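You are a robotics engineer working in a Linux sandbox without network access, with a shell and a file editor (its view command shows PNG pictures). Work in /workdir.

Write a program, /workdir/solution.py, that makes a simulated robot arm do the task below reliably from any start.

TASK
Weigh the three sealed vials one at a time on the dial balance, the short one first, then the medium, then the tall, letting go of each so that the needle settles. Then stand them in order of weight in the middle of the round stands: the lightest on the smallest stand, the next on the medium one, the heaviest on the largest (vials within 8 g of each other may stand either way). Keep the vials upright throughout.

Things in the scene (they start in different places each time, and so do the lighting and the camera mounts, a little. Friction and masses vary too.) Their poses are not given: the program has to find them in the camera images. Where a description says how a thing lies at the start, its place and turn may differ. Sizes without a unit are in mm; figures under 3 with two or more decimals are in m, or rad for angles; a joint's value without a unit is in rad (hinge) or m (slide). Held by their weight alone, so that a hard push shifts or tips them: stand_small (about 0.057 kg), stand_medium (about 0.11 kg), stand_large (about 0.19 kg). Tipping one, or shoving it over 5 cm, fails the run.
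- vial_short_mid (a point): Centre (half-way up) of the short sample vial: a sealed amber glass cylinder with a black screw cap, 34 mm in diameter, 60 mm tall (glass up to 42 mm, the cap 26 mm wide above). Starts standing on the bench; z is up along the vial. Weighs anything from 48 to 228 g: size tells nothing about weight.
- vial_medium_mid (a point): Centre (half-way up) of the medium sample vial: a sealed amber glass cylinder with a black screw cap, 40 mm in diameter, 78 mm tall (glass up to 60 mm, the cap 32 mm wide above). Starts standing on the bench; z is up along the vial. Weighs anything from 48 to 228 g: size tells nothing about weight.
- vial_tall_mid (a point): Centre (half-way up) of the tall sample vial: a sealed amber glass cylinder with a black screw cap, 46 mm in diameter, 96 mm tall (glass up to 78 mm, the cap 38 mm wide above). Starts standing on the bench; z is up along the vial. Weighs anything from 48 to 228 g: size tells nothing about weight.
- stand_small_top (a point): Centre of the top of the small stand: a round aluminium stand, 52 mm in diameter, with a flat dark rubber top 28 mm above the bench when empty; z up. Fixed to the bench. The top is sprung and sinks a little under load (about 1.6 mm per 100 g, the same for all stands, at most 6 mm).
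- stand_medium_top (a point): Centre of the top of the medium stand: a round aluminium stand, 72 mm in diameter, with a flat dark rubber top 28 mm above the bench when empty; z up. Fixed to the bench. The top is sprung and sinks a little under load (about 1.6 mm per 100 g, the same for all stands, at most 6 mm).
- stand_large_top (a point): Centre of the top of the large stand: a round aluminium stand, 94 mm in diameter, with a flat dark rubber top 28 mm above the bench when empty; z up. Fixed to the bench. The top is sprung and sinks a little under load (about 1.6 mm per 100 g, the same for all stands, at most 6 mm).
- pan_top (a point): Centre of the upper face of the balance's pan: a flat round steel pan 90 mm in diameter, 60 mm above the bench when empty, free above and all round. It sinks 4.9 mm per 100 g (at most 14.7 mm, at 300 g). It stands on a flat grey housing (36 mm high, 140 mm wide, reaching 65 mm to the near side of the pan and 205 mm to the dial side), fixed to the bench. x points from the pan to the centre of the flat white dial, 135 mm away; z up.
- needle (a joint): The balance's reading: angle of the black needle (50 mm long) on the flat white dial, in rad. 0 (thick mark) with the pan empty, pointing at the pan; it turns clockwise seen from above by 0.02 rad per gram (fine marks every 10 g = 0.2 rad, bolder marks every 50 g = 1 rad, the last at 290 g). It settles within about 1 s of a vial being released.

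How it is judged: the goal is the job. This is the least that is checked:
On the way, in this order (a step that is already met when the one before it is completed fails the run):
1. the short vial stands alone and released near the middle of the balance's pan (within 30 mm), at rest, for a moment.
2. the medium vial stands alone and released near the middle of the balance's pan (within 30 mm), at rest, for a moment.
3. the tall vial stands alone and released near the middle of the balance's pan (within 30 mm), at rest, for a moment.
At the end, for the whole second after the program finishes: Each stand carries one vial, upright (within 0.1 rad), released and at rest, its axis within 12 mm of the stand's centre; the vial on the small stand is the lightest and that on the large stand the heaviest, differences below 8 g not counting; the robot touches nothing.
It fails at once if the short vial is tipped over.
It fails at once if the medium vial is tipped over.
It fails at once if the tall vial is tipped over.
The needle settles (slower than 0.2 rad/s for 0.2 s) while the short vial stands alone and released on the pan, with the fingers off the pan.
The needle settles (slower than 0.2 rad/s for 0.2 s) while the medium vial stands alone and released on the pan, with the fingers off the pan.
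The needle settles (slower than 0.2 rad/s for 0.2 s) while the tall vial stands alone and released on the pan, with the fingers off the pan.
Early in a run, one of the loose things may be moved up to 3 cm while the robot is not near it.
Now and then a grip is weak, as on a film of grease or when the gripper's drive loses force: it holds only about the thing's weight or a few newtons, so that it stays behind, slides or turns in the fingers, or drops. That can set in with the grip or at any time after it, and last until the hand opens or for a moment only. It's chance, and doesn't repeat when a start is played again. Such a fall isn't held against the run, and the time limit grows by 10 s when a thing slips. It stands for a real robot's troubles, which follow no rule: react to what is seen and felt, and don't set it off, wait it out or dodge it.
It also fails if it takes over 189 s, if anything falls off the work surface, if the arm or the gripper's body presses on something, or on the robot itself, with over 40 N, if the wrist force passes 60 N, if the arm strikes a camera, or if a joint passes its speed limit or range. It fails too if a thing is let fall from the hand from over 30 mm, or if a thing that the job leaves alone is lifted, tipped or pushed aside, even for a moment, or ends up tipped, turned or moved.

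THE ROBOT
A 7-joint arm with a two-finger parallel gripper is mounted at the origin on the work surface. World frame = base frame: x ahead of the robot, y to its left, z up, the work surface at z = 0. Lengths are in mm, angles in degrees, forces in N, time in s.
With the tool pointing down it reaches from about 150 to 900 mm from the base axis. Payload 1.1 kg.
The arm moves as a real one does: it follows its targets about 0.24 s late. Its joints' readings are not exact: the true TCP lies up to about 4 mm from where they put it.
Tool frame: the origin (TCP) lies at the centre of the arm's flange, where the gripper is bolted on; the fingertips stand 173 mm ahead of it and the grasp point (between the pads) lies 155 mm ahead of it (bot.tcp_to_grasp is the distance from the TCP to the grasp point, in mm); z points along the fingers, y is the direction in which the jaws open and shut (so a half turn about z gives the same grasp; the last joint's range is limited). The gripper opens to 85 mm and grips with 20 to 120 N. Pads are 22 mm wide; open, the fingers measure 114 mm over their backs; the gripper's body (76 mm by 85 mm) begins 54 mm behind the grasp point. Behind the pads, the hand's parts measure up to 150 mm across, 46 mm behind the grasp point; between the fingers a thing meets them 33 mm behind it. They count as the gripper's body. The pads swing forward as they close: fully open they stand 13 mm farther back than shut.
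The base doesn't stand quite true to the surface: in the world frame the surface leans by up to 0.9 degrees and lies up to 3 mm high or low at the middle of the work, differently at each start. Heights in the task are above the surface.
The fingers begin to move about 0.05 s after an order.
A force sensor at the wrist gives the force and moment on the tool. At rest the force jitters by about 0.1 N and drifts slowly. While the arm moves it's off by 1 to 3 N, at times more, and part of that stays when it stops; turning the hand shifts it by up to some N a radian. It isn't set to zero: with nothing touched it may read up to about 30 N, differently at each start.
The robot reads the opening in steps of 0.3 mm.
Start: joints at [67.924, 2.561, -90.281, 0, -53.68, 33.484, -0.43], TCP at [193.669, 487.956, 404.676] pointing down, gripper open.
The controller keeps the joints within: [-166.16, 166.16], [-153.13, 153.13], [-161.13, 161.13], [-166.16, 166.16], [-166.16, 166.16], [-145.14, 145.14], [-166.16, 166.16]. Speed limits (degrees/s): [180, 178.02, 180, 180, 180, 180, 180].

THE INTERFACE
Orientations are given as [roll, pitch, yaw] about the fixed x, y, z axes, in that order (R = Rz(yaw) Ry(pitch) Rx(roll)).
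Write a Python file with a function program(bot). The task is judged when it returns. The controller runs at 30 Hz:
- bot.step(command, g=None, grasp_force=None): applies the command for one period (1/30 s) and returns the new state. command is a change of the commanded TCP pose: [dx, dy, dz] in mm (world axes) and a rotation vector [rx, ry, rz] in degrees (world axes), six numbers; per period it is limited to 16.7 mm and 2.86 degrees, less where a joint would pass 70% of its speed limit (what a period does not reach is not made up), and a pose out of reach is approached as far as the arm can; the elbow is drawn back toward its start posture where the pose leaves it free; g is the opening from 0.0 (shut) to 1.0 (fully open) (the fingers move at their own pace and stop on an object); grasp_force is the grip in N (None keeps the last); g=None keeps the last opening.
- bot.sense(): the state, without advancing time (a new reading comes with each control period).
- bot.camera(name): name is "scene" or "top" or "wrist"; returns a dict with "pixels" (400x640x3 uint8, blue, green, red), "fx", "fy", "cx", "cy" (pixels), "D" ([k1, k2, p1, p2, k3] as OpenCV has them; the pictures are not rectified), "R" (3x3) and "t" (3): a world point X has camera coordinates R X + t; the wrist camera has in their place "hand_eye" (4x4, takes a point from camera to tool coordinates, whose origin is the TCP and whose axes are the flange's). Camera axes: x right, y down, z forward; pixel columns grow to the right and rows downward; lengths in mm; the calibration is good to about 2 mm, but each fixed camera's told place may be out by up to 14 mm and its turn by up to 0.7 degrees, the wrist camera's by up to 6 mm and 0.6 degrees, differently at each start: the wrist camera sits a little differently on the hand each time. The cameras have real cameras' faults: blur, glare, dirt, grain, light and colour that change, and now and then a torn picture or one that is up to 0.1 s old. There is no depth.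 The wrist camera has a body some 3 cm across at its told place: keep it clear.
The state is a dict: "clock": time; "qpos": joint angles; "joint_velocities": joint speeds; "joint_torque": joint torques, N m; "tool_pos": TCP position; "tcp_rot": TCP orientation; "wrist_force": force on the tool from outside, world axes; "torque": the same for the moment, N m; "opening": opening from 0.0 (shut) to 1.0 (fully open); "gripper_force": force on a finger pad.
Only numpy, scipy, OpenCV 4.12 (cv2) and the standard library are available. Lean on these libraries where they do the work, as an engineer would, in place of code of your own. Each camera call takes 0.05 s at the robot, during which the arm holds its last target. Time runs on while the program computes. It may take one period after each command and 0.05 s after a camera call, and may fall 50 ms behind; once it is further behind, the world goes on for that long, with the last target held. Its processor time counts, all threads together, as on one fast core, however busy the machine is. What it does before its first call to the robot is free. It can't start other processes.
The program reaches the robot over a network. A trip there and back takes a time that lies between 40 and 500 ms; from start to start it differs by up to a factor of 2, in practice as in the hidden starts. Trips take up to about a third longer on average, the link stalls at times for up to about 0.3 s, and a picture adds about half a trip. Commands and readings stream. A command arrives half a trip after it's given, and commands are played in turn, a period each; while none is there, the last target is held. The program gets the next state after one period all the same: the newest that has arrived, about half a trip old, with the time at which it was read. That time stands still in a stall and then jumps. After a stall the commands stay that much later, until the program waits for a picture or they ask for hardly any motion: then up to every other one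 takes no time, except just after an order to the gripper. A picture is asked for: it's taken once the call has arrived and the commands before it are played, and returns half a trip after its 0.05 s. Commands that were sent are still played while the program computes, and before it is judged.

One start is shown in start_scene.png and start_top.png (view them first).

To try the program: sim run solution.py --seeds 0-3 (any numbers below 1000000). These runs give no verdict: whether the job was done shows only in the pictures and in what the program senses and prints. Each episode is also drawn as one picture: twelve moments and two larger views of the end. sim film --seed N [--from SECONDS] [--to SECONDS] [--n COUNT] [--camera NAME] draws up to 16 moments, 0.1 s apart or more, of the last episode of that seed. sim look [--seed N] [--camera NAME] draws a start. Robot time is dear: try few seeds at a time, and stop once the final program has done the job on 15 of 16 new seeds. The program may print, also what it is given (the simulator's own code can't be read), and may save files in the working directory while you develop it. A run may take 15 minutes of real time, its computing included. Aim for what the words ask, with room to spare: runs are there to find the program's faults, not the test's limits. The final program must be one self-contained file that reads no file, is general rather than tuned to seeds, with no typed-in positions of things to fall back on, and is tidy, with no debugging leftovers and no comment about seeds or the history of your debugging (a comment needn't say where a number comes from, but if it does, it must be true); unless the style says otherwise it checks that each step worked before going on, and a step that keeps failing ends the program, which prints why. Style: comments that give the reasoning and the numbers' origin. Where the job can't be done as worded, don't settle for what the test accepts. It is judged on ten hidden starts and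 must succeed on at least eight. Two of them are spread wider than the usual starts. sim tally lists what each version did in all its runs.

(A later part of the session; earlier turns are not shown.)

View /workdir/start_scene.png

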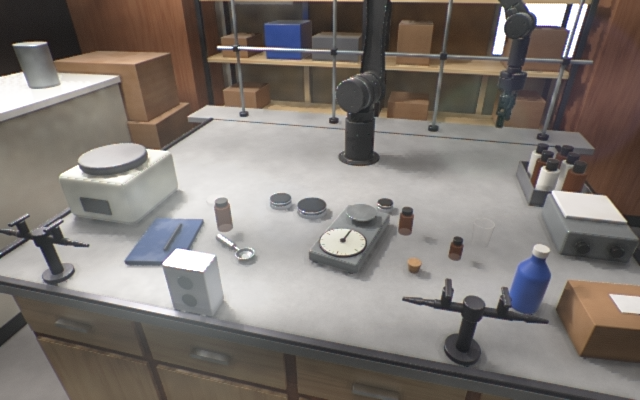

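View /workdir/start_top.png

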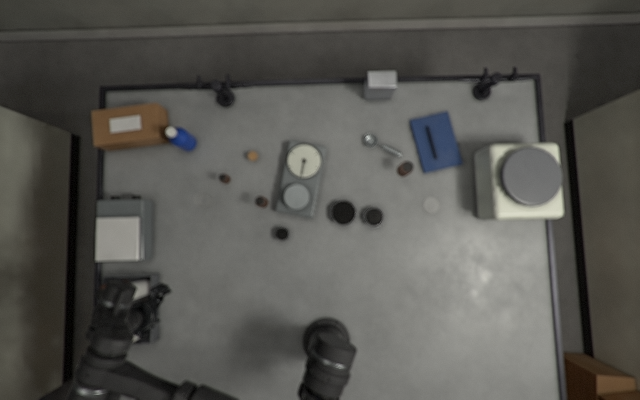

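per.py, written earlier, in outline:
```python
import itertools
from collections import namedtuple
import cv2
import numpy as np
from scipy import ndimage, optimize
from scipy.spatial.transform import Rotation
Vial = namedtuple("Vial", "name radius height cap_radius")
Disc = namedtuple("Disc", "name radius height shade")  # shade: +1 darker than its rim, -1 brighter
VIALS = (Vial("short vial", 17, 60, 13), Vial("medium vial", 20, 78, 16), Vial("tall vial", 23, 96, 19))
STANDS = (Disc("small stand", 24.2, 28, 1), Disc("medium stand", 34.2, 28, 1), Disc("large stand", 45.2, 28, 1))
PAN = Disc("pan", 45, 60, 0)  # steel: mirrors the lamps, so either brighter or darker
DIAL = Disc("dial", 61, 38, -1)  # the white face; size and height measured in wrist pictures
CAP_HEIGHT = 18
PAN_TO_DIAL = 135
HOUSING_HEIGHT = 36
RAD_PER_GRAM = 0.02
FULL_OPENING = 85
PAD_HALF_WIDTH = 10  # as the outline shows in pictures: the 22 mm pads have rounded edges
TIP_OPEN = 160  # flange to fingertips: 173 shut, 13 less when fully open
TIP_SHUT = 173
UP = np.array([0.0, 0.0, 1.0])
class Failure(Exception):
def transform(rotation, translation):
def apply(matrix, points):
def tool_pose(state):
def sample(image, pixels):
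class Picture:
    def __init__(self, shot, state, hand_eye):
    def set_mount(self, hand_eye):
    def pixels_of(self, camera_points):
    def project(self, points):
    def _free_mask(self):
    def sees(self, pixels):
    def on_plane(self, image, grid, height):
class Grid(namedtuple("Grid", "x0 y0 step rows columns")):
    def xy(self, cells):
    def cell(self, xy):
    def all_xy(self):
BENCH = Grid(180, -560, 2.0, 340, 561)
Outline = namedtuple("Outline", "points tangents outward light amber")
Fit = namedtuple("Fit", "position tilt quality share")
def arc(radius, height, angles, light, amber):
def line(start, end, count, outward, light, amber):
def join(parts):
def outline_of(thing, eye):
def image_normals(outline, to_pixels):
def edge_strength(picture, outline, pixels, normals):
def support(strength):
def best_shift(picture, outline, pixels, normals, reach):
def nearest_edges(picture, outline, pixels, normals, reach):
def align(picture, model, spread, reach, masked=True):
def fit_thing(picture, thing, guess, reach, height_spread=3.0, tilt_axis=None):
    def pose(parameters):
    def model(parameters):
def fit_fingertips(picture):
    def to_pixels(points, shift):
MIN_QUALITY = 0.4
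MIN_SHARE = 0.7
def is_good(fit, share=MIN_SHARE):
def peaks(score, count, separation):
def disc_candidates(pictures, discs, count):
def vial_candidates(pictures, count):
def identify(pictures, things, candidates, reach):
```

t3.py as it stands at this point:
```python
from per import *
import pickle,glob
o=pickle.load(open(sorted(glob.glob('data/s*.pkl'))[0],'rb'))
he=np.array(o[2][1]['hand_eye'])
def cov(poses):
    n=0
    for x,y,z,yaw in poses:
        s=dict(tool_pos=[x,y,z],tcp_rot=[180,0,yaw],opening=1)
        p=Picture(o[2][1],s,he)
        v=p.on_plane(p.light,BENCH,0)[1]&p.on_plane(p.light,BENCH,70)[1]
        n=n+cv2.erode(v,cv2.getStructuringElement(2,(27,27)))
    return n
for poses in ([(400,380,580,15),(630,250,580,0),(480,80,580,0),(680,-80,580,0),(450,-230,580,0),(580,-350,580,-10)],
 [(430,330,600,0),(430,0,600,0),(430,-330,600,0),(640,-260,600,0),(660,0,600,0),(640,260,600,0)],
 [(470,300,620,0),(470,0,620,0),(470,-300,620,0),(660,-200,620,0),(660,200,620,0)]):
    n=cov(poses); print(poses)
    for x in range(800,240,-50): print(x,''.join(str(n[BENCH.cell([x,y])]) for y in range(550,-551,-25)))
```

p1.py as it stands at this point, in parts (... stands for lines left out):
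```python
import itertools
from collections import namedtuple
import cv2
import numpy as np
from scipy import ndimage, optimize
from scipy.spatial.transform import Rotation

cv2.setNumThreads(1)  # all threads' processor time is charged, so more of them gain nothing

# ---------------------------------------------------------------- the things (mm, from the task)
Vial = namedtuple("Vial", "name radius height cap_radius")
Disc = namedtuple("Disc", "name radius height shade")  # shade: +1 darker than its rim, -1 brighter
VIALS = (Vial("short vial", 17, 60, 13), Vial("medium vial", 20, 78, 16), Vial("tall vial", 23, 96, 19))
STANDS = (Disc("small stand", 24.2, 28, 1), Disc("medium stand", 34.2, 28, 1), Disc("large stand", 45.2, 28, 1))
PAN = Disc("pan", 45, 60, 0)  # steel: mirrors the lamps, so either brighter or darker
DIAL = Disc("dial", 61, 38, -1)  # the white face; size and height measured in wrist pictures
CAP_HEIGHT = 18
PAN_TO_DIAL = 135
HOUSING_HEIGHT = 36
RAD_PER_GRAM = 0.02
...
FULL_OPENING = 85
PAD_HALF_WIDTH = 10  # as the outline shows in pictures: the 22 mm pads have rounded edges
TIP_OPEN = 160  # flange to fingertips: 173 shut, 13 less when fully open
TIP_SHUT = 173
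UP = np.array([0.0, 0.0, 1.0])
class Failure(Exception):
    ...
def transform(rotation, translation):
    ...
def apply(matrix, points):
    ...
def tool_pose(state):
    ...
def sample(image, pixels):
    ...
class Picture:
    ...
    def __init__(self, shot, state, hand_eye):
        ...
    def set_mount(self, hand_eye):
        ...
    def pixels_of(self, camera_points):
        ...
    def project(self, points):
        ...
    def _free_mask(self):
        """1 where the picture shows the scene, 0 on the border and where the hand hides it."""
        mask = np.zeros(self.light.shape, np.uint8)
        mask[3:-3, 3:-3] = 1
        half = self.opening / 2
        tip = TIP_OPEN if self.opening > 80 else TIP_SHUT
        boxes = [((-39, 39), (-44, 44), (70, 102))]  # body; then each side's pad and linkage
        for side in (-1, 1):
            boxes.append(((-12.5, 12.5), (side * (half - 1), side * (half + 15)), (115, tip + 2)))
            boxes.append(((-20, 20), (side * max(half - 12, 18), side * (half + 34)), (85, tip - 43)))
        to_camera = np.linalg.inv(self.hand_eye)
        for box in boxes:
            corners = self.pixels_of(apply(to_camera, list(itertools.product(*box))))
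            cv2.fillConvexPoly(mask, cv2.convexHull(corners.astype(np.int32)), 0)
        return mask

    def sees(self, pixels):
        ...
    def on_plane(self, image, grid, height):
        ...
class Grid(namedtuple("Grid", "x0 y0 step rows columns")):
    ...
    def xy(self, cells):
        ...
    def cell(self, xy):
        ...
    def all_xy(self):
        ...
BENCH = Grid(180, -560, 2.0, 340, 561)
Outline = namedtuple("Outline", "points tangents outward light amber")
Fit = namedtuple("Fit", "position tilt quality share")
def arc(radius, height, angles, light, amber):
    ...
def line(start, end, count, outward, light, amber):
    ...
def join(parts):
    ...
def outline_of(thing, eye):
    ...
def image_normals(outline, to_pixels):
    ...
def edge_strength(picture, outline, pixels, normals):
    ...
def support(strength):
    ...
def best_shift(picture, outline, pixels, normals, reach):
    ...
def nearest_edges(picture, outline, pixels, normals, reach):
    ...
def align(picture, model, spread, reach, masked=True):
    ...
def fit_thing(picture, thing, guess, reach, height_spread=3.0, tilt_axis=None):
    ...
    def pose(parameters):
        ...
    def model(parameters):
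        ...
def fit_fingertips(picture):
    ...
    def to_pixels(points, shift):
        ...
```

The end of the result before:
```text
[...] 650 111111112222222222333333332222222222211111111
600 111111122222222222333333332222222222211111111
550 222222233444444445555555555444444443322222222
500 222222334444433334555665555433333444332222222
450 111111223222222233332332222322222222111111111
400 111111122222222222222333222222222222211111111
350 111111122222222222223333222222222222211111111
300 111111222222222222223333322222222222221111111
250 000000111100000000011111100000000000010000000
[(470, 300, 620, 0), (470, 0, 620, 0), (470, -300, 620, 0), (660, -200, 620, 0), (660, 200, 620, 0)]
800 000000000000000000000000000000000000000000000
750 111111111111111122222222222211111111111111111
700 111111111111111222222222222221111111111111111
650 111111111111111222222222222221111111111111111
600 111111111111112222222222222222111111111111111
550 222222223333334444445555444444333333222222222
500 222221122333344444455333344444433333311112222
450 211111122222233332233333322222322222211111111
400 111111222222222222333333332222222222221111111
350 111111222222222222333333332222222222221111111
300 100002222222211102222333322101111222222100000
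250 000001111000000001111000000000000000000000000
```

```bash
cd /workdir; cat > p3.py <<'E'


# ================================================================ moving the arm
PERIOD = 1 / 30


def wrap(degrees):
    return (degrees + 180) % 360 - 180


def pointing_down(yaw):
    return Rotation.from_euler("xyz", [180, 0, yaw], degrees=True)


class Arm:
    """Smooth straight moves with the tool pointing down. Keeps its own record of the commanded pose."""

    def __init__(self, bot):
        self.bot = bot
        self.state = bot.sense()
        self.opening = FULL_OPENING
        self._adopt_reading()

    def _adopt_reading(self):
        self.position = np.array(self.state["tool_pos"], float)
        self.rotation = Rotation.from_euler("xyz", self.state["tcp_rot"], degrees=True)

    @property
    def yaw(self):
        return self.rotation.as_euler("xyz", degrees=True)[2]

    @property
    def gap(self):
        return self.state["opening"] * FULL_OPENING

    def step(self, shift=(0, 0, 0), turn=(0, 0, 0)):
        self.state = self.bot.step([*shift, *turn], self.opening / FULL_OPENING, GRIP_FORCE)
        self.position = self.position + shift
        self.rotation = Rotation.from_rotvec(turn, degrees=True) * self.rotation

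    def wait(self, seconds):
        for _ in range(round(seconds / PERIOD)):
            self.step()

    def move(self, position, yaw=None, speed=380.0, acceleration=1200.0, watch=None):
        """Command a straight move (mm/s, mm/s^2); does not wait for the arm to get there."""
        shift = np.asarray(position, float) - self.position
        goal = pointing_down(self.yaw if yaw is None else yaw)
        turn = (goal * self.rotation.inv()).as_rotvec(degrees=True)
        length, angle = np.linalg.norm(shift), np.linalg.norm(turn)
        # A constant-speed pulse smoothed by a ramp. 75 deg/s stays under the limit of 2.86 a period.
        cruise = max(length / speed, angle / 75, np.sqrt(length / acceleration), np.sqrt(angle / 300), PERIOD)
        ramp = max(length / cruise / acceleration, angle / cruise / 300, PERIOD)
        profile = np.convolve(np.ones(int(np.ceil(cruise / PERIOD))), np.ones(int(np.ceil(ramp / PERIOD))))
        for share in profile / profile.sum():
            self.step(share * shift, share * turn)
            if watch:
                watch()

    def settle(self, tolerance=0.8):
        """Wait until the arm stands at the commanded pose, making up what the controller dropped."""
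        for _ in range(3):
            for _ in range(50):  # lag, trip and a stall together stay below these 1.7 s
                self.step()
                reading = Rotation.from_euler("xyz", self.state["tcp_rot"], degrees=True)
                if (np.linalg.norm(self.state["tool_pos"] - self.position) < tolerance
                        and np.degrees((reading * self.rotation.inv()).magnitude()) < 0.2 * tolerance
                        and np.abs(self.state["joint_velocities"]).max() < 1.5 * tolerance):
                    return
            position, yaw = self.position, self.yaw
            self._adopt_reading()
            self.move(position, yaw, speed=100)
        raise Failure(f"the arm does not get to {np.round(self.position)}")

    def set_fingers(self, opening, speed):
        """Ramp the opening (mm, mm/s)."""
        count = max(1, int(abs(opening - self.opening) / speed / PERIOD))
        for self.opening in np.linspace(self.opening, opening, count + 1)[1:]:
            self.step()

    def force_z(self, periods=4):
        readings = []
        for _ in range(periods):
            self.step()
            readings.append(self.state["wrist_force"][2])
        return np.mean(readings)

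    def picture(self, mount=None):
        shot = self.bot.camera("wrist")
        self.state = self.bot.sense()
        return Picture(shot, self.state, np.array(shot["hand_eye"]) if mount is None else mount)


# ================================================================ the job
GRIP_FORCE = 40
GRASP_DEPTH = 26
SURVEY = ((490, 300), (490, 0), (490, -300), (680, -240), (710, 0), (680, 240))
SURVEY_HEIGHT = 580
EGO = 1

class Job:
    def __init__(self, bot):
        self.arm = Arm(bot)
        self.to_grasp = bot.tcp_to_grasp
        self.base = {}

    def bench_height(self, xy):
        return self.plane[0] + (np.asarray(xy)[:2] - MIDDLE) @ self.plane[1:]

    def survey(self):
        arm, pictures = self.arm, []
        for x, y in SURVEY:
            arm.move([x, y, SURVEY_HEIGHT], 0)
            arm.settle()
            pictures.append(arm.picture())
        told = pictures[0].hand_eye
        import copy
        fingers = copy.copy(pictures[0])
        fingers.light = np.median([p.light for p in pictures], axis=0).astype(np.float32)
        shift, quality = fit_fingertips(fingers)
        mount = told.copy(); mount[:3, 3] += shift
        for p in pictures: p.set_mount(mount)
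        found = find_things(pictures)
        for t in found:
            last = found[t][-1][1].position
            found[t] = [(p, f) for p, f in found[t] if np.linalg.norm(f.position[:2] - last[:2]) < 9]
        print(shift, quality, {t.name: len(v) for t, v in found.items()})
        self.mount, self.plane, places = calibrate(found, told, shift)
        self.base = {t: np.append(xy, self.bench_height(xy)) for t, xy in places.items()}
        print(self.plane, {t.name: v for t, v in self.base.items()})

    def obstacles(self, skip):
        ring = np.stack([heading(a) for a in np.linspace(0, 2 * np.pi, 24, endpoint=False)])
        return np.concatenate([b + t.radius * ring + t.height * UP for t, b in self.base.items() if t not in skip])

    def best_yaw(self, grasp, vial, skip):
        pts = self.obstacles(skip) - grasp
        az = np.degrees(np.arctan2(grasp[1], grasp[0]))
        half = vial.radius + 11
        best = None
        for yaw in az + np.arange(-90, 91, 10):
            a = np.abs(pts @ heading(np.radians(yaw))); b = np.abs(pts @ heading(np.radians(yaw + 90)))
            c = 25
            for h, wa, wb in ((-26, 14, half + 15), (5, 20, half + 28), (30, 40, 75)):
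                m = pts[:, 2] > h
                if m.any(): c = min(c, np.maximum(a[m] - wa, b[m] - wb).min())
            s = c - 0.03 * abs(yaw - self.arm.yaw)
            if best is None or s > best[0]: best = (s, yaw)
        return best[1]

    def safe_z(self):
        return max(b[2] + t.height for t, b in self.base.items()) + 25 + TIP_SHUT

    def hover(self, xy, yaw):
        arm, z = self.arm, self.safe_z()
        if arm.position[2] < z - 1:
            arm.move([*arm.position[:2], z])
        arm.opening = FULL_OPENING
        arm.move([*xy[:2], z], yaw)
        arm.settle()

    def locate(self, thing, yaw):
        self.hover(self.base[thing], yaw)
        p = self.arm.picture(self.mount)
        fit = fit_thing(p, thing, self.base[thing], 36)
        print(round(self.arm.state['clock'], 1), 'locate', thing.name, fit.position - self.base[thing], round(fit.quality, 2), fit.share)
        if not is_good(fit): raise Failure('lost')
        fit = fit_thing(p, thing, [*fit.position[:2], self.base[thing][2]], 4, 0.1)
        self.base[thing] = fit.position

    def in_hand(self, vial, drop):
        p = self.arm.picture(self.mount)
        g = p.tool[:3, 3] - drop * UP
        fit = fit_thing(p, vial, g, 10, 10, p.tool[:3, 1])
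        print(round(self.arm.state['clock'], 1), 'in hand', (fit.position - g) @ p.tool[:3, :3], np.round(fit[1:], 2), round(self.arm.gap, 1), self.arm.state['gripper_force'])

    def transfer(self, vial, target, press, skip):
        arm = self.arm
        drop = self.to_grasp - GRASP_DEPTH + vial.height
        yaw = self.best_yaw(self.base[vial] + (vial.height - GRASP_DEPTH) * UP, vial, [vial])
        self.locate(vial, yaw)
        arm.opening = 2 * vial.radius + 22
        arm.move(self.base[vial] + drop * UP, speed=200, acceleration=800)
        arm.settle(1.2)
        f0 = arm.force_z()
        arm.set_fingers(2 * vial.radius - 2, 70)
        arm.opening = 0
        arm.wait(0.5)
        self.in_hand(vial, drop)
        arm.move(arm.position + 14 * UP, acceleration=400)
        arm.settle()
        print('weight', f0 - arm.force_z())
        self.in_hand(vial, drop)
        z = max(b[2] + t.height for t, b in self.base.items() if t != vial) + 15 + drop
        z = max(z, arm.position[2])
        arm.move([*arm.position[:2], z], speed=200, acceleration=800)
        yaw = self.best_yaw(target + (vial.height - GRASP_DEPTH) * UP, vial, [vial])
        arm.move([*target[:2], z], yaw, speed=300, acceleration=800)
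        arm.move(target + (drop + 6) * UP, speed=200, acceleration=800)
        arm.settle()
        self.in_hand(vial, drop)
        f0 = arm.force_z()
        log = []
        for i in range(int((6 + press + 3) / 0.25) + 10):
            arm.step((0, 0, -0.25 if i < (6 + press + 3) / 0.25 else 0))
            f = arm.state['wrist_force'][2] - f0
            log.append((arm.state['tool_pos'][2] - drop - target[2], f))
            if f > 4:
                arm.move([*arm.position[:2], arm.state['tool_pos'][2]], acceleration=3000)
                break
        print(' '.join(f'{a:.1f}:{b:.1f}' for a, b in log[::3] + log[-1:]))
        arm.wait(0.2)
        arm.opening = arm.gap
        arm.set_fingers(2 * vial.radius + 22, 70)
        arm.wait(0.3)
        self.base[vial] = target.copy()

    def read_dial(self):
        arm = self.arm
        self.hover(self.base[DIAL] - 30 * heading(np.radians(arm.yaw)), arm.yaw)
        p = arm.picture(self.mount)
        fit = fit_thing(p, DIAL, self.base[DIAL], 8)
        b, q = needle_bearing(p, fit.position)
        zero = np.arctan2(*(self.base[PAN] - self.base[DIAL])[1::-1])
        g = (zero - b) % (2 * np.pi) / RAD_PER_GRAM
        print('dial', fit.position - self.base[DIAL], fit.quality, g, q)
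        return g

    def run(self):
        self.survey()
        w = {}
        for vial in VIALS:
            self.locate(vial, self.arm.yaw) if 0 else None
            home = self.base[vial].copy()
            self.transfer(vial, self.base[PAN] + PAN.height * UP, 3, [])
            w[vial] = self.read_dial()
            self.base[vial][2] -= 0.049 * w[vial]
            if vial != VIALS[-1]:
                self.transfer(vial, home, 1, [])
        st = dict(zip(sorted(w, key=w.get), STANDS))
        for vial in VIALS[::-1]:
            self.locate(st[vial], self.arm.yaw)
            self.transfer(vial, self.base[st[vial]] + 28 * UP, 2, [])
            self.base[vial][2] -= 0.016 * w[vial]
            self.locate(vial, self.arm.yaw)


def program(bot):
    np.set_printoptions(precision=2, suppress=True, linewidth=200)
    try:
        Job(bot).run()
    except Failure as failure:
        print("Stopped:", failure)
E
cat > wrap.py <<'E'

_program = program
class _Rec:
    def __init__(s, bot): s.b=bot; s.tcp_to_grasp=bot.tcp_to_grasp; s.shots=[]; s.log=[]
    def sense(s): return s.b.sense()
    def step(s,*a,**k):
        r=s.b.step(*a,**k); s.log.append((a,r)); return r
    def camera(s,n):
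        c=s.b.camera(n); s.shots.append((n,c,s.b.sense())); return c
def program(bot):
    import pickle,os,time
    np.set_printoptions(precision=2, suppress=True, linewidth=200)
    r=_Rec(bot)
    try: _program(r)
    finally:
        n=f'data/r{int(time.time())%100000}_{os.getpid()}.pkl'; print(n)
        pickle.dump((r.shots,r.log),open(n,'wb'))
E
cat p1.py p2.py p3.py wrap.py > dev.py; sim run dev.py --seeds 5-6
```

```text
seed 5: ran (139.12 s, 4.8 s of it while the program computed)
  peaks (forces smoothed over 0.04 s; joint_speed as a share of its limit): {'wrist_N': 19.96, 'joint_speed': 0.33}
  printed:
    [-2.86 -1.86 -1.83] 0.8153735691745226 {'short vial': 2, 'medium vial': 2, 'tall vial': 1, 'small stand': 4, 'medium stand': 4, 'large stand': 1, 'dial': 3, 'pan': 3}
    [-2.79  0.01  0.01] {'short vial': array([468.12, 298.57,  -0.4 ]), 'medium vial': array([ 454.71, -177.55,   -4.56]), 'tall vial': array([389.96, 195.89,  -1.7 ]), 'small stand': array([ 537.29, -156.33,   -3.94]), 'medium stand': array([588.05, 188.47,  -0.7 ]), 'large stand': array([ 474.88, -410.72,   -6.46]), 'dial': array([668.61, -29.7 ,  -2.15]), 'pan': array([535.31, -11.85,  -2.71])}
    19.1 locate short vial [-1.54 -0.75 -3.75] 0.58 1.0
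    21.8 in hand [ 0.53  0.   -2.78] [0.   0.71 0.19] 32.9 38.973568081855774
    weight 1.4755521165016514
    23.3 in hand [-0.09  0.14 -1.68] [-0.    0.76  0.19] 32.9 39.740039706230164
    26.8 in hand [-0.17  0.09 -0.55] [0.   0.75 0.2 ] 32.9 39.74058508872986
    5.7:-0.1 5.7:-0.1 5.6:0.0 5.4:0.1 4.9:-0.2 4.7:-0.1 4.7:-0.1 3.0:-0.1 2.6:-0.3 2.2:-0.1 1.6:0.3 0.9:-0.0 0.1:0.2 -0.5:-0.3 -1.3:-0.1 -2.1:-0.1 -2.8:0.5 -3.4:0.5 -4.2:1.0 -4.9:0.8 -4.9:0.8
    dial [ 0.15  0.35 -0.07] 0.9403484520284138 106.35405668174585 0.72431487
    33.4 locate short vial [-0.84 -0.57 -4.22] 0.58 0.8923076923076924
    36.2 in hand [-0.36  0.1   0.46] [-0.01  0.72  0.2 ] 32.6 40.71775674819946
    weight 1.0000803669537564
    37.8 in hand [-0.72  0.03  1.92] [-0.    0.83  0.2 ] 32.6 40.71672320365906
    41.3 in hand [-0.5   0.18  1.49] [-0.01  0.7   0.2 ] 32.6 40.733882188797
    5.7:-0.1 5.7:-0.1 5.7:-0.1 5.5:0.1 5.1:-0.1 4.4:-0.0 3.7:-0.2 2.9:-0.0 2.2:-0.4 1.5:-0.0 1.5:7.6
    46.6 locate medium vial [-0.88 -0.01 -3.21] 0.55 1.0
    49.4 in hand [-0.87 -0.14  1.05] [-0.02  0.86  0.24] 38.7 38.830658197402954
    weight 0.9612494830343696
    50.9 in hand [-0.92 -0.18  1.56] [-0.01  0.88  0.24] 38.7 40.22498309612274
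    54.0 in hand [-0.7  -0.11  0.65] [-0.01  0.86  0.24] 38.7 40.21716356277466
    5.9:0.0 5.9:0.0 5.7:0.3 5.6:0.1 5.6:0.3 5.3:-0.3 4.7:0.1 4.0:-0.1 3.9:0.1 2.5:0.2 1.8:-0.2 1.1:-0.3 0.3:-0.3 -0.3:0.3 -1.1:0.9 -1.9:0.8 -2.5:0.7 -3.3:1.1 -4.1:1.5 -4.9:1.3 -4.9:1.3
    dial [ 0.17  0.37 -0.16] 0.941240557883953 75.8107947718451 0.7109276
    60.7 locate medium vial [-1.28 -0.6  -2.99] 0.59 0.8473282442748091
    63.2 in hand [-0.34 -0.26  0.74] [-0.01  0.83  0.25] 38.7 41.323721408843994
    weight 0.8344839205129928
    64.7 in hand [-0.43 -0.24  1.03] [-0.02  0.81  0.27] 38.7 41.327558755874634
    67.8 in hand [-0.37 -0.3   1.2 ] [-0.02  0.81  0.27] 38.7 41.336692571640015
    5.7:-0.0 5.7:0.0 5.6:0.1 5.5:0.1 5.1:-0.0 4.4:-0.1 3.6:-0.1 3.1:0.1 2.2:0.3 1.5:0.2 1.3:0.6 -0.1:-0.2 -0.3:4.8
    73.1 locate tall vial [-0.65 -0.6  -1.23] 0.55 0.8244274809160306
    75.7 in hand [ 0.82 -0.52 -2.84] [-0.01  0.71  0.31] 44.9 38.52592885494232
    weight 1.733441517447964
    77.2 in hand [ 0.8  -0.41 -2.62] [0.   0.74 0.31] 44.9 40.99252939224243
    80.3 in hand [ 0.56 -0.5  -1.84] [-0.02  0.73  0.33] 44.9 40.99884867668152
    5.7:-0.0 5.7:-0.0 5.6:0.1 5.5:-0.1 5.0:-0.0 4.3:-0.0 3.7:-0.2 2.9:-0.2 2.2:-0.3 1.4:-0.3 0.6:0.0 -0.1:0.1 -0.9:-0.4 -1.6:-0.3 -2.3:0.1 -3.0:0.4 -3.6:0.6 -4.5:1.0 -5.1:0.6 -5.8:0.7 -5.8:0.7
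    dial [ 0.17  0.35 -0.28] 0.9511617672616095 173.98556519652612 0.70498544
    88.1 locate large stand [-1.25  0.66 -3.75] 0.85 1.0
    90.7 locate tall vial [ 0.23 -0.19 -2.8 ] 0.55 0.8473282442748091
    93.2 in hand [-0.16 -0.49 -0.28] [-0.02  0.74  0.32] 44.6 42.23060488700867
    weight 1.9615481453416268
    94.8 in hand [-0.22 -0.49 -0.04] [-0.02  0.76  0.3 ] 44.6 41.35313630104065
    98.6 in hand [0.39 0.22 1.93] [0.02 0.57 0.33] 44.3 46.0534143447876
    5.7:0.0 5.6:-0.1 5.6:0.1 5.5:-0.1 4.9:0.5 4.2:0.2 3.5:0.2 2.8:-0.1 2.3:0.1 1.4:0.7 0.7:1.1 0.1:1.2 -0.7:2.1 -1.3:2.3 -2.1:3.0 -2.9:3.4 -3.7:3.6 -3.9:7.0
    103.0 locate tall vial [-0.17 -1.17 -2.38] 0.42 0.8320610687022901
    105.3 locate small stand [-0.93  0.84 -3.17] 0.81 1.0
    106.8 locate medium vial [-0.19 -0.82 -3.81] 0.56 1.0
    109.7 in hand [-0.96 -0.21  1.13] [-0.02  0.88  0.25] 38.7 38.85701894760132
    weight 0.6980020354756018
    111.2 in hand [-0.79 -0.19  0.66] [-0.    0.87  0.24] 38.7 40.21846532821655
    114.3 in hand [ 5.61 -2.55 -0.92] [-0.01  0.39  0.33] 38.7 40.21129846572876
    5.7:0.0 5.7:0.1 5.7:-0.0 5.4:0.3 5.0:0.3 4.3:-0.1 3.7:-0.0 2.9:0.3 2.2:-0.0 1.5:0.0 0.9:0.1 0.0:0.2 -0.8:-0.2 -1.3:0.3 -2.2:1.1 -2.9:1.5 -3.7:1.7 -4.4:2.4 -4.7:2.5
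    118.8 locate medium vial [-0.64 -0.46 -2.74] 0.52 1.0
    121.3 locate medium stand [-0.86  0.71 -2.56] 0.81 1.0
    123.1 locate short vial [-1.04  0.06 -4.95] 0.59 1.0
    126.0 in hand [-0.07 -0.16 -1.21] [0.   0.65 0.19] 32.9 39.01554822921753
    weight 1.3965443396262835
    127.5 in hand [-0.75  0.06  0.37] [-0.    0.64  0.19] 32.9 39.74010407924652
    131.1 in hand [-1.2  -0.06  1.87] [-0.01  0.66  0.19] 32.9 39.73916172981262
    5.7:-0.2 5.7:0.0 5.7:0.1 5.4:-0.2 4.9:0.2 4.3:-0.1 3.6:-0.3 2.9:-0.2 2.4:-0.1 1.4:0.1 0.7:-0.3 0.0:-0.1 -0.8:-0.1 -1.4:0.0 -2.1:0.5 -2.8:0.9 -3.6:1.4 -4.2:1.8 -4.7:2.1
    135.8 locate short vial [-0.83 -0.65 -3.75] 0.49 1.0
    data/r19934_7249.pkl
seed 6: ran (142.99 s, 3.58 s of it while the program computed)
  peaks (forces smoothed over 0.04 s; joint_speed as a share of its limit): {'wrist_N': 26.96, 'joint_speed': 0.37}
  printed:
    [ 1.54 -2.28  4.7 ] 0.7180632769401732 {'short vial': 1, 'medium vial': 3, 'tall vial': 1, 'small stand': 3, 'medium stand': 3, 'large stand': 2, 'dial': 3, 'pan': 6}
    [-0.05  0.    0.  ] {'short vial': array([400.53,  42.16,   0.02]), 'medium vial': array([485.35, 274.31,   0.97]), 'tall vial': array([ 483.63, -437.22,   -1.7 ]), 'small stand': array([467.18, -98.71,  -0.45]), 'medium stand': array([ 505.07, -188.7 ,   -0.75]), 'large stand': array([481.66, 414.56,   1.49]), 'dial': array([722.05, -15.17,   0.11]), 'pan': array([587.83,  -4.32,   0.02])}
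    18.2 locate short vial [-2.15 -2.45 -3.81] 0.55 1.0
    21.2 in hand [-1.71  0.15  1.57] [-0.    0.84  0.2 ] 32.9 38.51097106933594
    weight 1.2219086563138617
    22.4 in hand [-1.63  0.17  1.17] [-0.01  0.83  0.2 ] 32.9 39.72801089286804
    26.4 in hand [-1.37  0.07  0.75] [-0.01  0.82  0.2 ] 32.9 39.741718769073486
    6.3:0.1 6.3:0.0 6.3:0.1 6.1:0.2 5.8:0.0 5.3:0.3 4.9:0.1 4.3:0.3 3.9:0.4 3.0:0.1 1.9:-0.2 1.0:0.1 0.2:0.1 -0.5:0.2 -1.2:-0.1 -2.1:0.6 -2.7:1.2 -3.4:0.8 -4.2:1.0 -4.7:1.0 -4.7:1.0
    dial [-0.59 -0.75 -0.15] 0.9277452874334002 99.37866236283394 0.50874436
    33.3 locate short vial [-1.49  0.07 -6.41] 0.6 1.0
    36.1 in hand [-3.18  0.15  2.97] [-0.01  0.82  0.2 ] 32.6 41.17229104042053
    weight 0.811809361555189
    37.4 in hand [-3.35  0.15  3.22] [-0.01  0.86  0.21] 32.6 41.198941469192505
    41.0 in hand [-3.09  0.03  2.93] [-0.01  0.83  0.21] 32.6 41.20754778385162
    6.7:0.1 6.7:0.2 6.6:0.1 6.5:-0.1 6.0:0.1 5.4:0.1 4.9:0.6 4.0:-0.0 3.2:0.1 3.1:6.7
    45.9 locate medium vial [-1.53 -1.05 -2.83] 0.6 1.0
    49.1 in hand [-0.49 -0.21 -0.44] [-0.01  0.76  0.29] 38.7 38.99397075176239
    weight 2.278781497468529
    50.4 in hand [-0.65 -0.07 -0.56] [-0.01  0.69  0.3 ] 38.7 40.365926027297974
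    54.4 in hand [-0.45 -0.06 -0.53] [0.02 0.83 0.28] 38.7 40.38429021835327
    6.7:-0.1 6.7:-0.1 6.7:0.1 6.6:0.2 5.9:-0.0 5.3:-0.1 4.5:-0.0 3.9:-0.3 3.1:0.1 2.4:-0.5 1.7:-0.3 1.0:-0.3 0.2:0.3 -0.3:0.5 -1.1:0.7 -1.9:0.8 -2.2:1.0 -3.4:1.5 -4.1:1.3 -4.7:1.6 -4.7:1.6
    dial [-0.57 -0.67 -0.38] 0.9270034052888374 207.58907598648236 0.49475786
    61.4 locate medium vial [-1.01  0.16 -3.01] 0.58 1.0
    64.2 in hand [-1.18 -0.14  0.54] [0.02 0.84 0.28] 38.7 41.92639410495758
    weight 2.162193629522022
    65.5 in hand [-1.25 -0.06  0.61] [0.02 0.84 0.28] 38.7 41.8136465549469
    69.5 in hand [-1.28 -0.07  0.21] [-0.    0.74  0.29] 38.7 41.81576371192932
    6.7:-0.1 6.7:-0.0 6.7:-0.1 6.5:0.0 5.9:0.3 5.3:0.3 4.6:0.1 3.8:-0.1 3.1:0.1 2.4:0.1 2.0:6.4
    75.6 locate tall vial [-1.48 -0.14 -1.31] 0.54 0.9473684210526315
    78.4 in hand [ 0.28  0.02 -2.63] [0.01 0.83 0.34] 44.9 39.23830568790436
    weight 1.111251673343611
    79.7 in hand [-0.45 -0.17 -0.79] [-0.01  0.7   0.34] 44.6 40.90845823287964
    83.9 in hand [ 0.22 -0.15 -2.78] [0.01 0.8  0.34] 44.6 40.91654062271118
    6.7:0.1 6.7:0.0 6.7:0.2 6.6:0.2 6.0:-0.1 5.2:-0.0 4.5:0.1 3.8:0.2 3.2:-0.2 2.5:0.1 1.8:0.1 1.0:-0.3 0.2:-0.3 -0.5:0.1 -1.2:0.7 -1.9:0.5 -2.4:0.6 -3.3:1.0 -4.1:1.2 -4.8:1.1 -4.8:1.1
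    dial [-0.58 -0.66 -0.63] 0.925422602948709 114.21396100478573 0.5085651
    91.5 locate medium stand [-1.23 -0.67 -2.39] 0.76 1.0
    93.7 locate tall vial [-0.7   0.25 -3.21] 0.53 1.0
    96.4 in hand [ 0.42 -0.09 -0.86] [0.01 0.81 0.35] 44.6 42.800352573394775
    weight 1.4562677904382721
    97.7 in hand [ 0.3  -0.07 -0.69] [0.01 0.82 0.35] 44.6 42.789350152015686
    101.2 in hand [ 1.18 -0.17 -3.56] [0.   0.47 0.32] 44.6 42.78887450695038
    6.7:-0.1 6.7:0.0 6.7:0.0 6.5:0.1 5.9:-0.1 5.2:0.0 4.5:0.2 3.8:0.0 3.0:-0.1 2.4:0.4 1.7:0.3 1.0:0.5 0.5:0.9 -0.3:2.0 -1.0:1.9 -1.8:2.3 -2.5:2.7 -3.3:3.6 -3.6:3.4
    105.5 locate tall vial [-0.63 -0.09 -2.16] 0.49 1.0
    109.0 locate large stand [-0.4  -1.45  0.4 ] 0.71 1.0
    110.9 locate medium vial [-1.52  0.33 -3.7 ] 0.55 1.0
    113.9 in hand [-0.57 -0.2  -0.79] [0.02 0.85 0.26] 38.7 38.891664147377014
    weight 2.163328346019757
    115.2 in hand [-0.69 -0.11 -0.73] [0.02 0.83 0.28] 38.7 40.37020146846771
    119.4 in hand [-0.03 -0.29 -2.92] [0.01 0.48 0.26] 38.7 40.38886249065399
    6.7:0.1 6.7:0.1 6.7:-0.0 6.5:-0.1 6.2:0.2 5.5:-0.1 4.7:-0.5 4.0:-0.0 3.2:0.2 2.4:0.1 1.6:0.3 1.0:-0.1 0.2:0.6 -0.4:0.4 -1.1:1.3 -1.7:1.3 -2.6:1.6 -3.2:2.4 -3.6:2.8
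    123.6 locate medium vial [-1.74 -0.01 -3.57] 0.49 1.0
    126.7 locate small stand [-1.2  -0.69 -1.7 ] 0.73 1.0
    128.5 locate short vial [-3.23  0.61 -4.55] 0.52 1.0
    131.7 in hand [-2.23  0.12  1.39] [-0.    0.83  0.2 ] 32.9 38.741928935050964
    weight 1.1812685882449394
    132.9 in hand [-2.46  0.21  1.57] [-0.01  0.81  0.2 ] 32.9 39.73195552825928
    137.0 in hand [10.8   2.66 -5.1 ] [0.02 0.31 0.33] 32.9 39.74371254444122
    6.7:0.0 6.7:0.1 6.7:0.0 6.6:0.2 6.1:0.1 5.4:-0.2 4.7:-0.1 3.9:0.0 3.3:-0.0 2.5:0.2 1.7:0.1 1.0:0.2 0.2:-0.1 -0.5:0.5 -1.1:1.1 -1.8:1.2 -2.5:1.7 -3.2:2.4 -3.6:2.8
    141.2 locate short vial [-0.82  1.63 -4.01] 0.44 1.0
    data/r19951_7250.pkl
seed 5 drawn, picture: /workdir/pics/film_7_5.png
seed 6 drawn, picture: /workdir/pics/film_7_6.png
2 run
```

View /workdir/pics/film_7_6.png

```bash
cd /workdir; cat > mos.py <<'E'
import cv2,numpy as np,pickle,sys
shots,log=pickle.load(open(sys.argv[1],'rb'))
a,b=int(sys.argv[2]),int(sys.argv[3]); T=[]
for i,(n,c,s) in list(enumerate(shots))[a:b]:
    im=c['pixels']; im=np.clip(im*(120/np.median(im)),0,255).astype('u1')
    im=cv2.resize(im,(400,250),interpolation=cv2.INTER_AREA); cv2.putText(im,f"{i} t={s['clock']:.1f}",(3,15),0,.5,(0,255,255)); T.append(im)
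while len(T)%4:T.append(T[0]*0)
cv2.imwrite('z.png',np.vstack([np.hstack(T[i:i+4]) for i in range(0,len(T),4)]))
E
python3 mos.py data/r19951_7250.pkl 22 46
```

View /workdir/z.png

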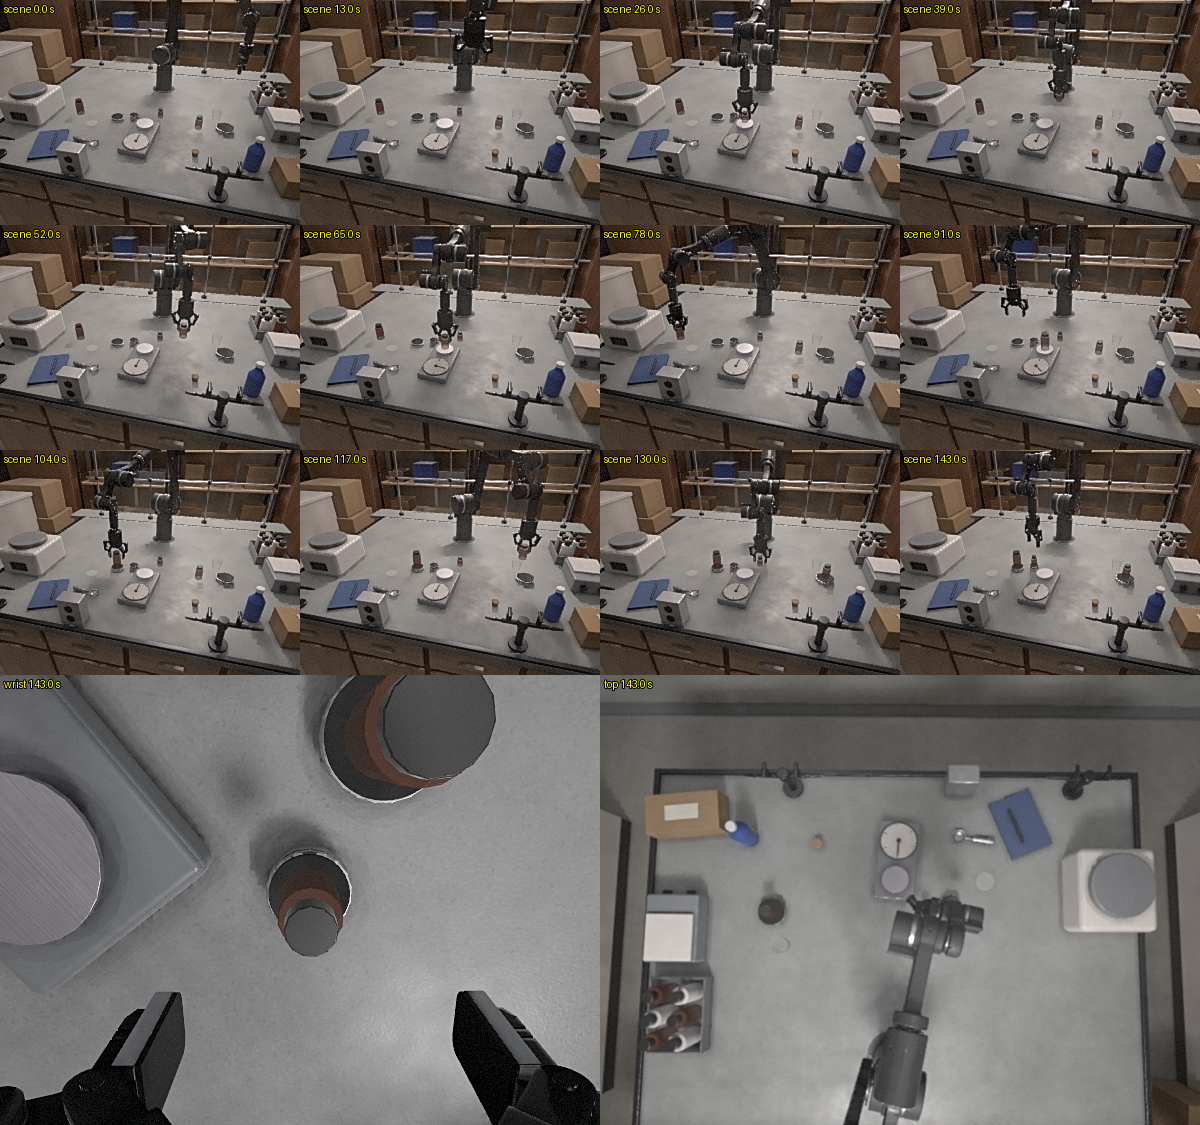

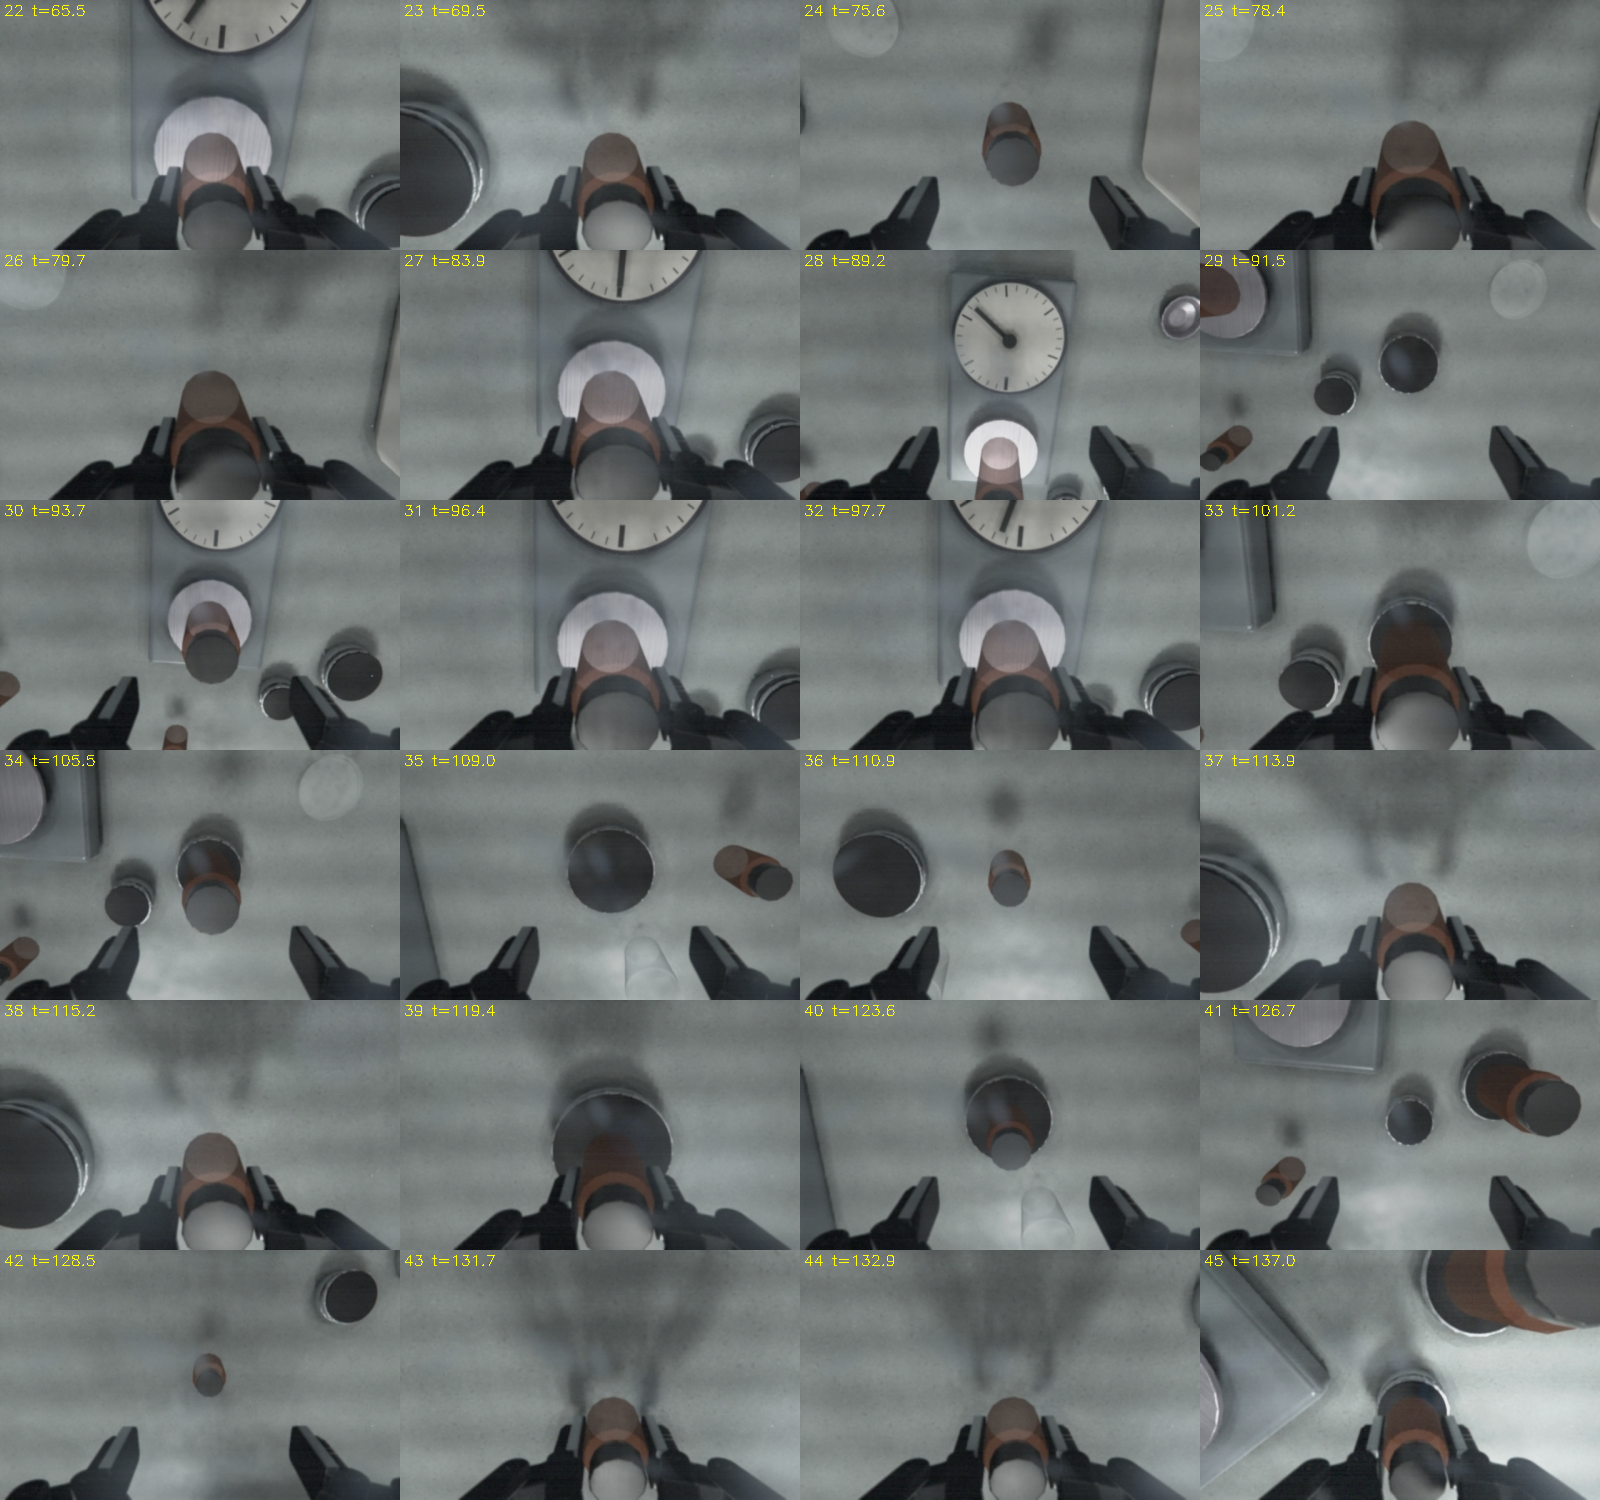

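```bash
cd /workdir; python3 - <<'E'
s=open('p1.py').read()
s=s.replace("boxes = [((-39, 39), (-44, 44), (70, 102))]  # body; then each side's pad and linkage","boxes = [((-20, 20), (-44, 44), (70, 97))]  # the palm; then each side's pad and linkage")
s=s.replace("boxes.append(((-20, 20), (side * max(half - 12, 18), side * (half + 34)), (85, tip - 43)))","boxes.append(((-20, 20), (side * max(half - 22, 20), side * (half + 34)), (85, 100)))\n            boxes.append(((-20, 20), (side * max(half - 4, 22), side * (half + 28)), (85, tip - 42)))")
s=s.replace('"small stand", 24.2','"small stand", 24').replace('34.2','34').replace('45.2','45')
open('p1.py','w').write(s)
E
cat p1.py p2.py > per.py; cat > t3.py <<'E'
from per import *
import pickle,glob,copy
def load(f):
    o=pickle.load(open(f,'rb'))
    o=o[3:] if '/s' in f else o[0]
    he=np.array(o[0][1]['hand_eye'])
    P=[Picture(c,s,he) for n,c,s in o[:6]]
    p=copy.copy(P[0]); p.light=np.median([q.light for q in P],axis=0)
    sh,q=fit_fingertips(p); he2=he.copy(); he2[:3,3]+=sh
    for p in P:p.set_mount(he2)
    F=find_things(P)
    for t in F:
        last = F[t][-1][1].position
        F[t] = [(p, f) for p, f in F[t] if np.linalg.norm(f.position[:2] - last[:2]) < 9]
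    m,pl,xy=calibrate(F,he,sh)
    return [Picture(c,s,m) for n,c,s in o],pl,xy,o
if __name__=='__main__':
  T=[]
  for f in ['data/s2485_10292.pkl','data/s2490_13932.pkl','data/s2491_10240.pkl','data/r19934_7249.pkl','data/r19951_7250.pkl']:
    P,pl,xy,o=load(f)
    for p in (P[0],P[5] if '/r' in f else P[1],P[7] if '/r' in f else P[2]):
        g=cv2.GaussianBlur(p.light,(0,0),1.0); e=np.abs(g-cv2.GaussianBlur(p.light,(0,0),3))
        e=cv2.GaussianBlur(np.minimum(e,.03),(0,0),2); n=np.median(e); print(n)
        im=cv2.cvtColor(np.clip((e-n)/.015*255,0,255).astype('u1'),8); im[p.free==0,0]=150
        T.append(cv2.resize(im,(480,300),interpolation=cv2.INTER_AREA))
  cv2.imwrite('z.png',np.vstack([np.hstack(T[i:i+3]) for i in range(0,15,3)]))
E
python3 t3.py | xargs
```

View /workdir/z.png

```text
0.006225748 0.0074243667 0.005803881 0.0035289004 0.0039398726 0.0038398572 0.0034208072 0.0039423406 0.0036272102 0.0059772804 0.0068824114 0.005129032 0.0041261814 0.0044172257 0.0046025203
```

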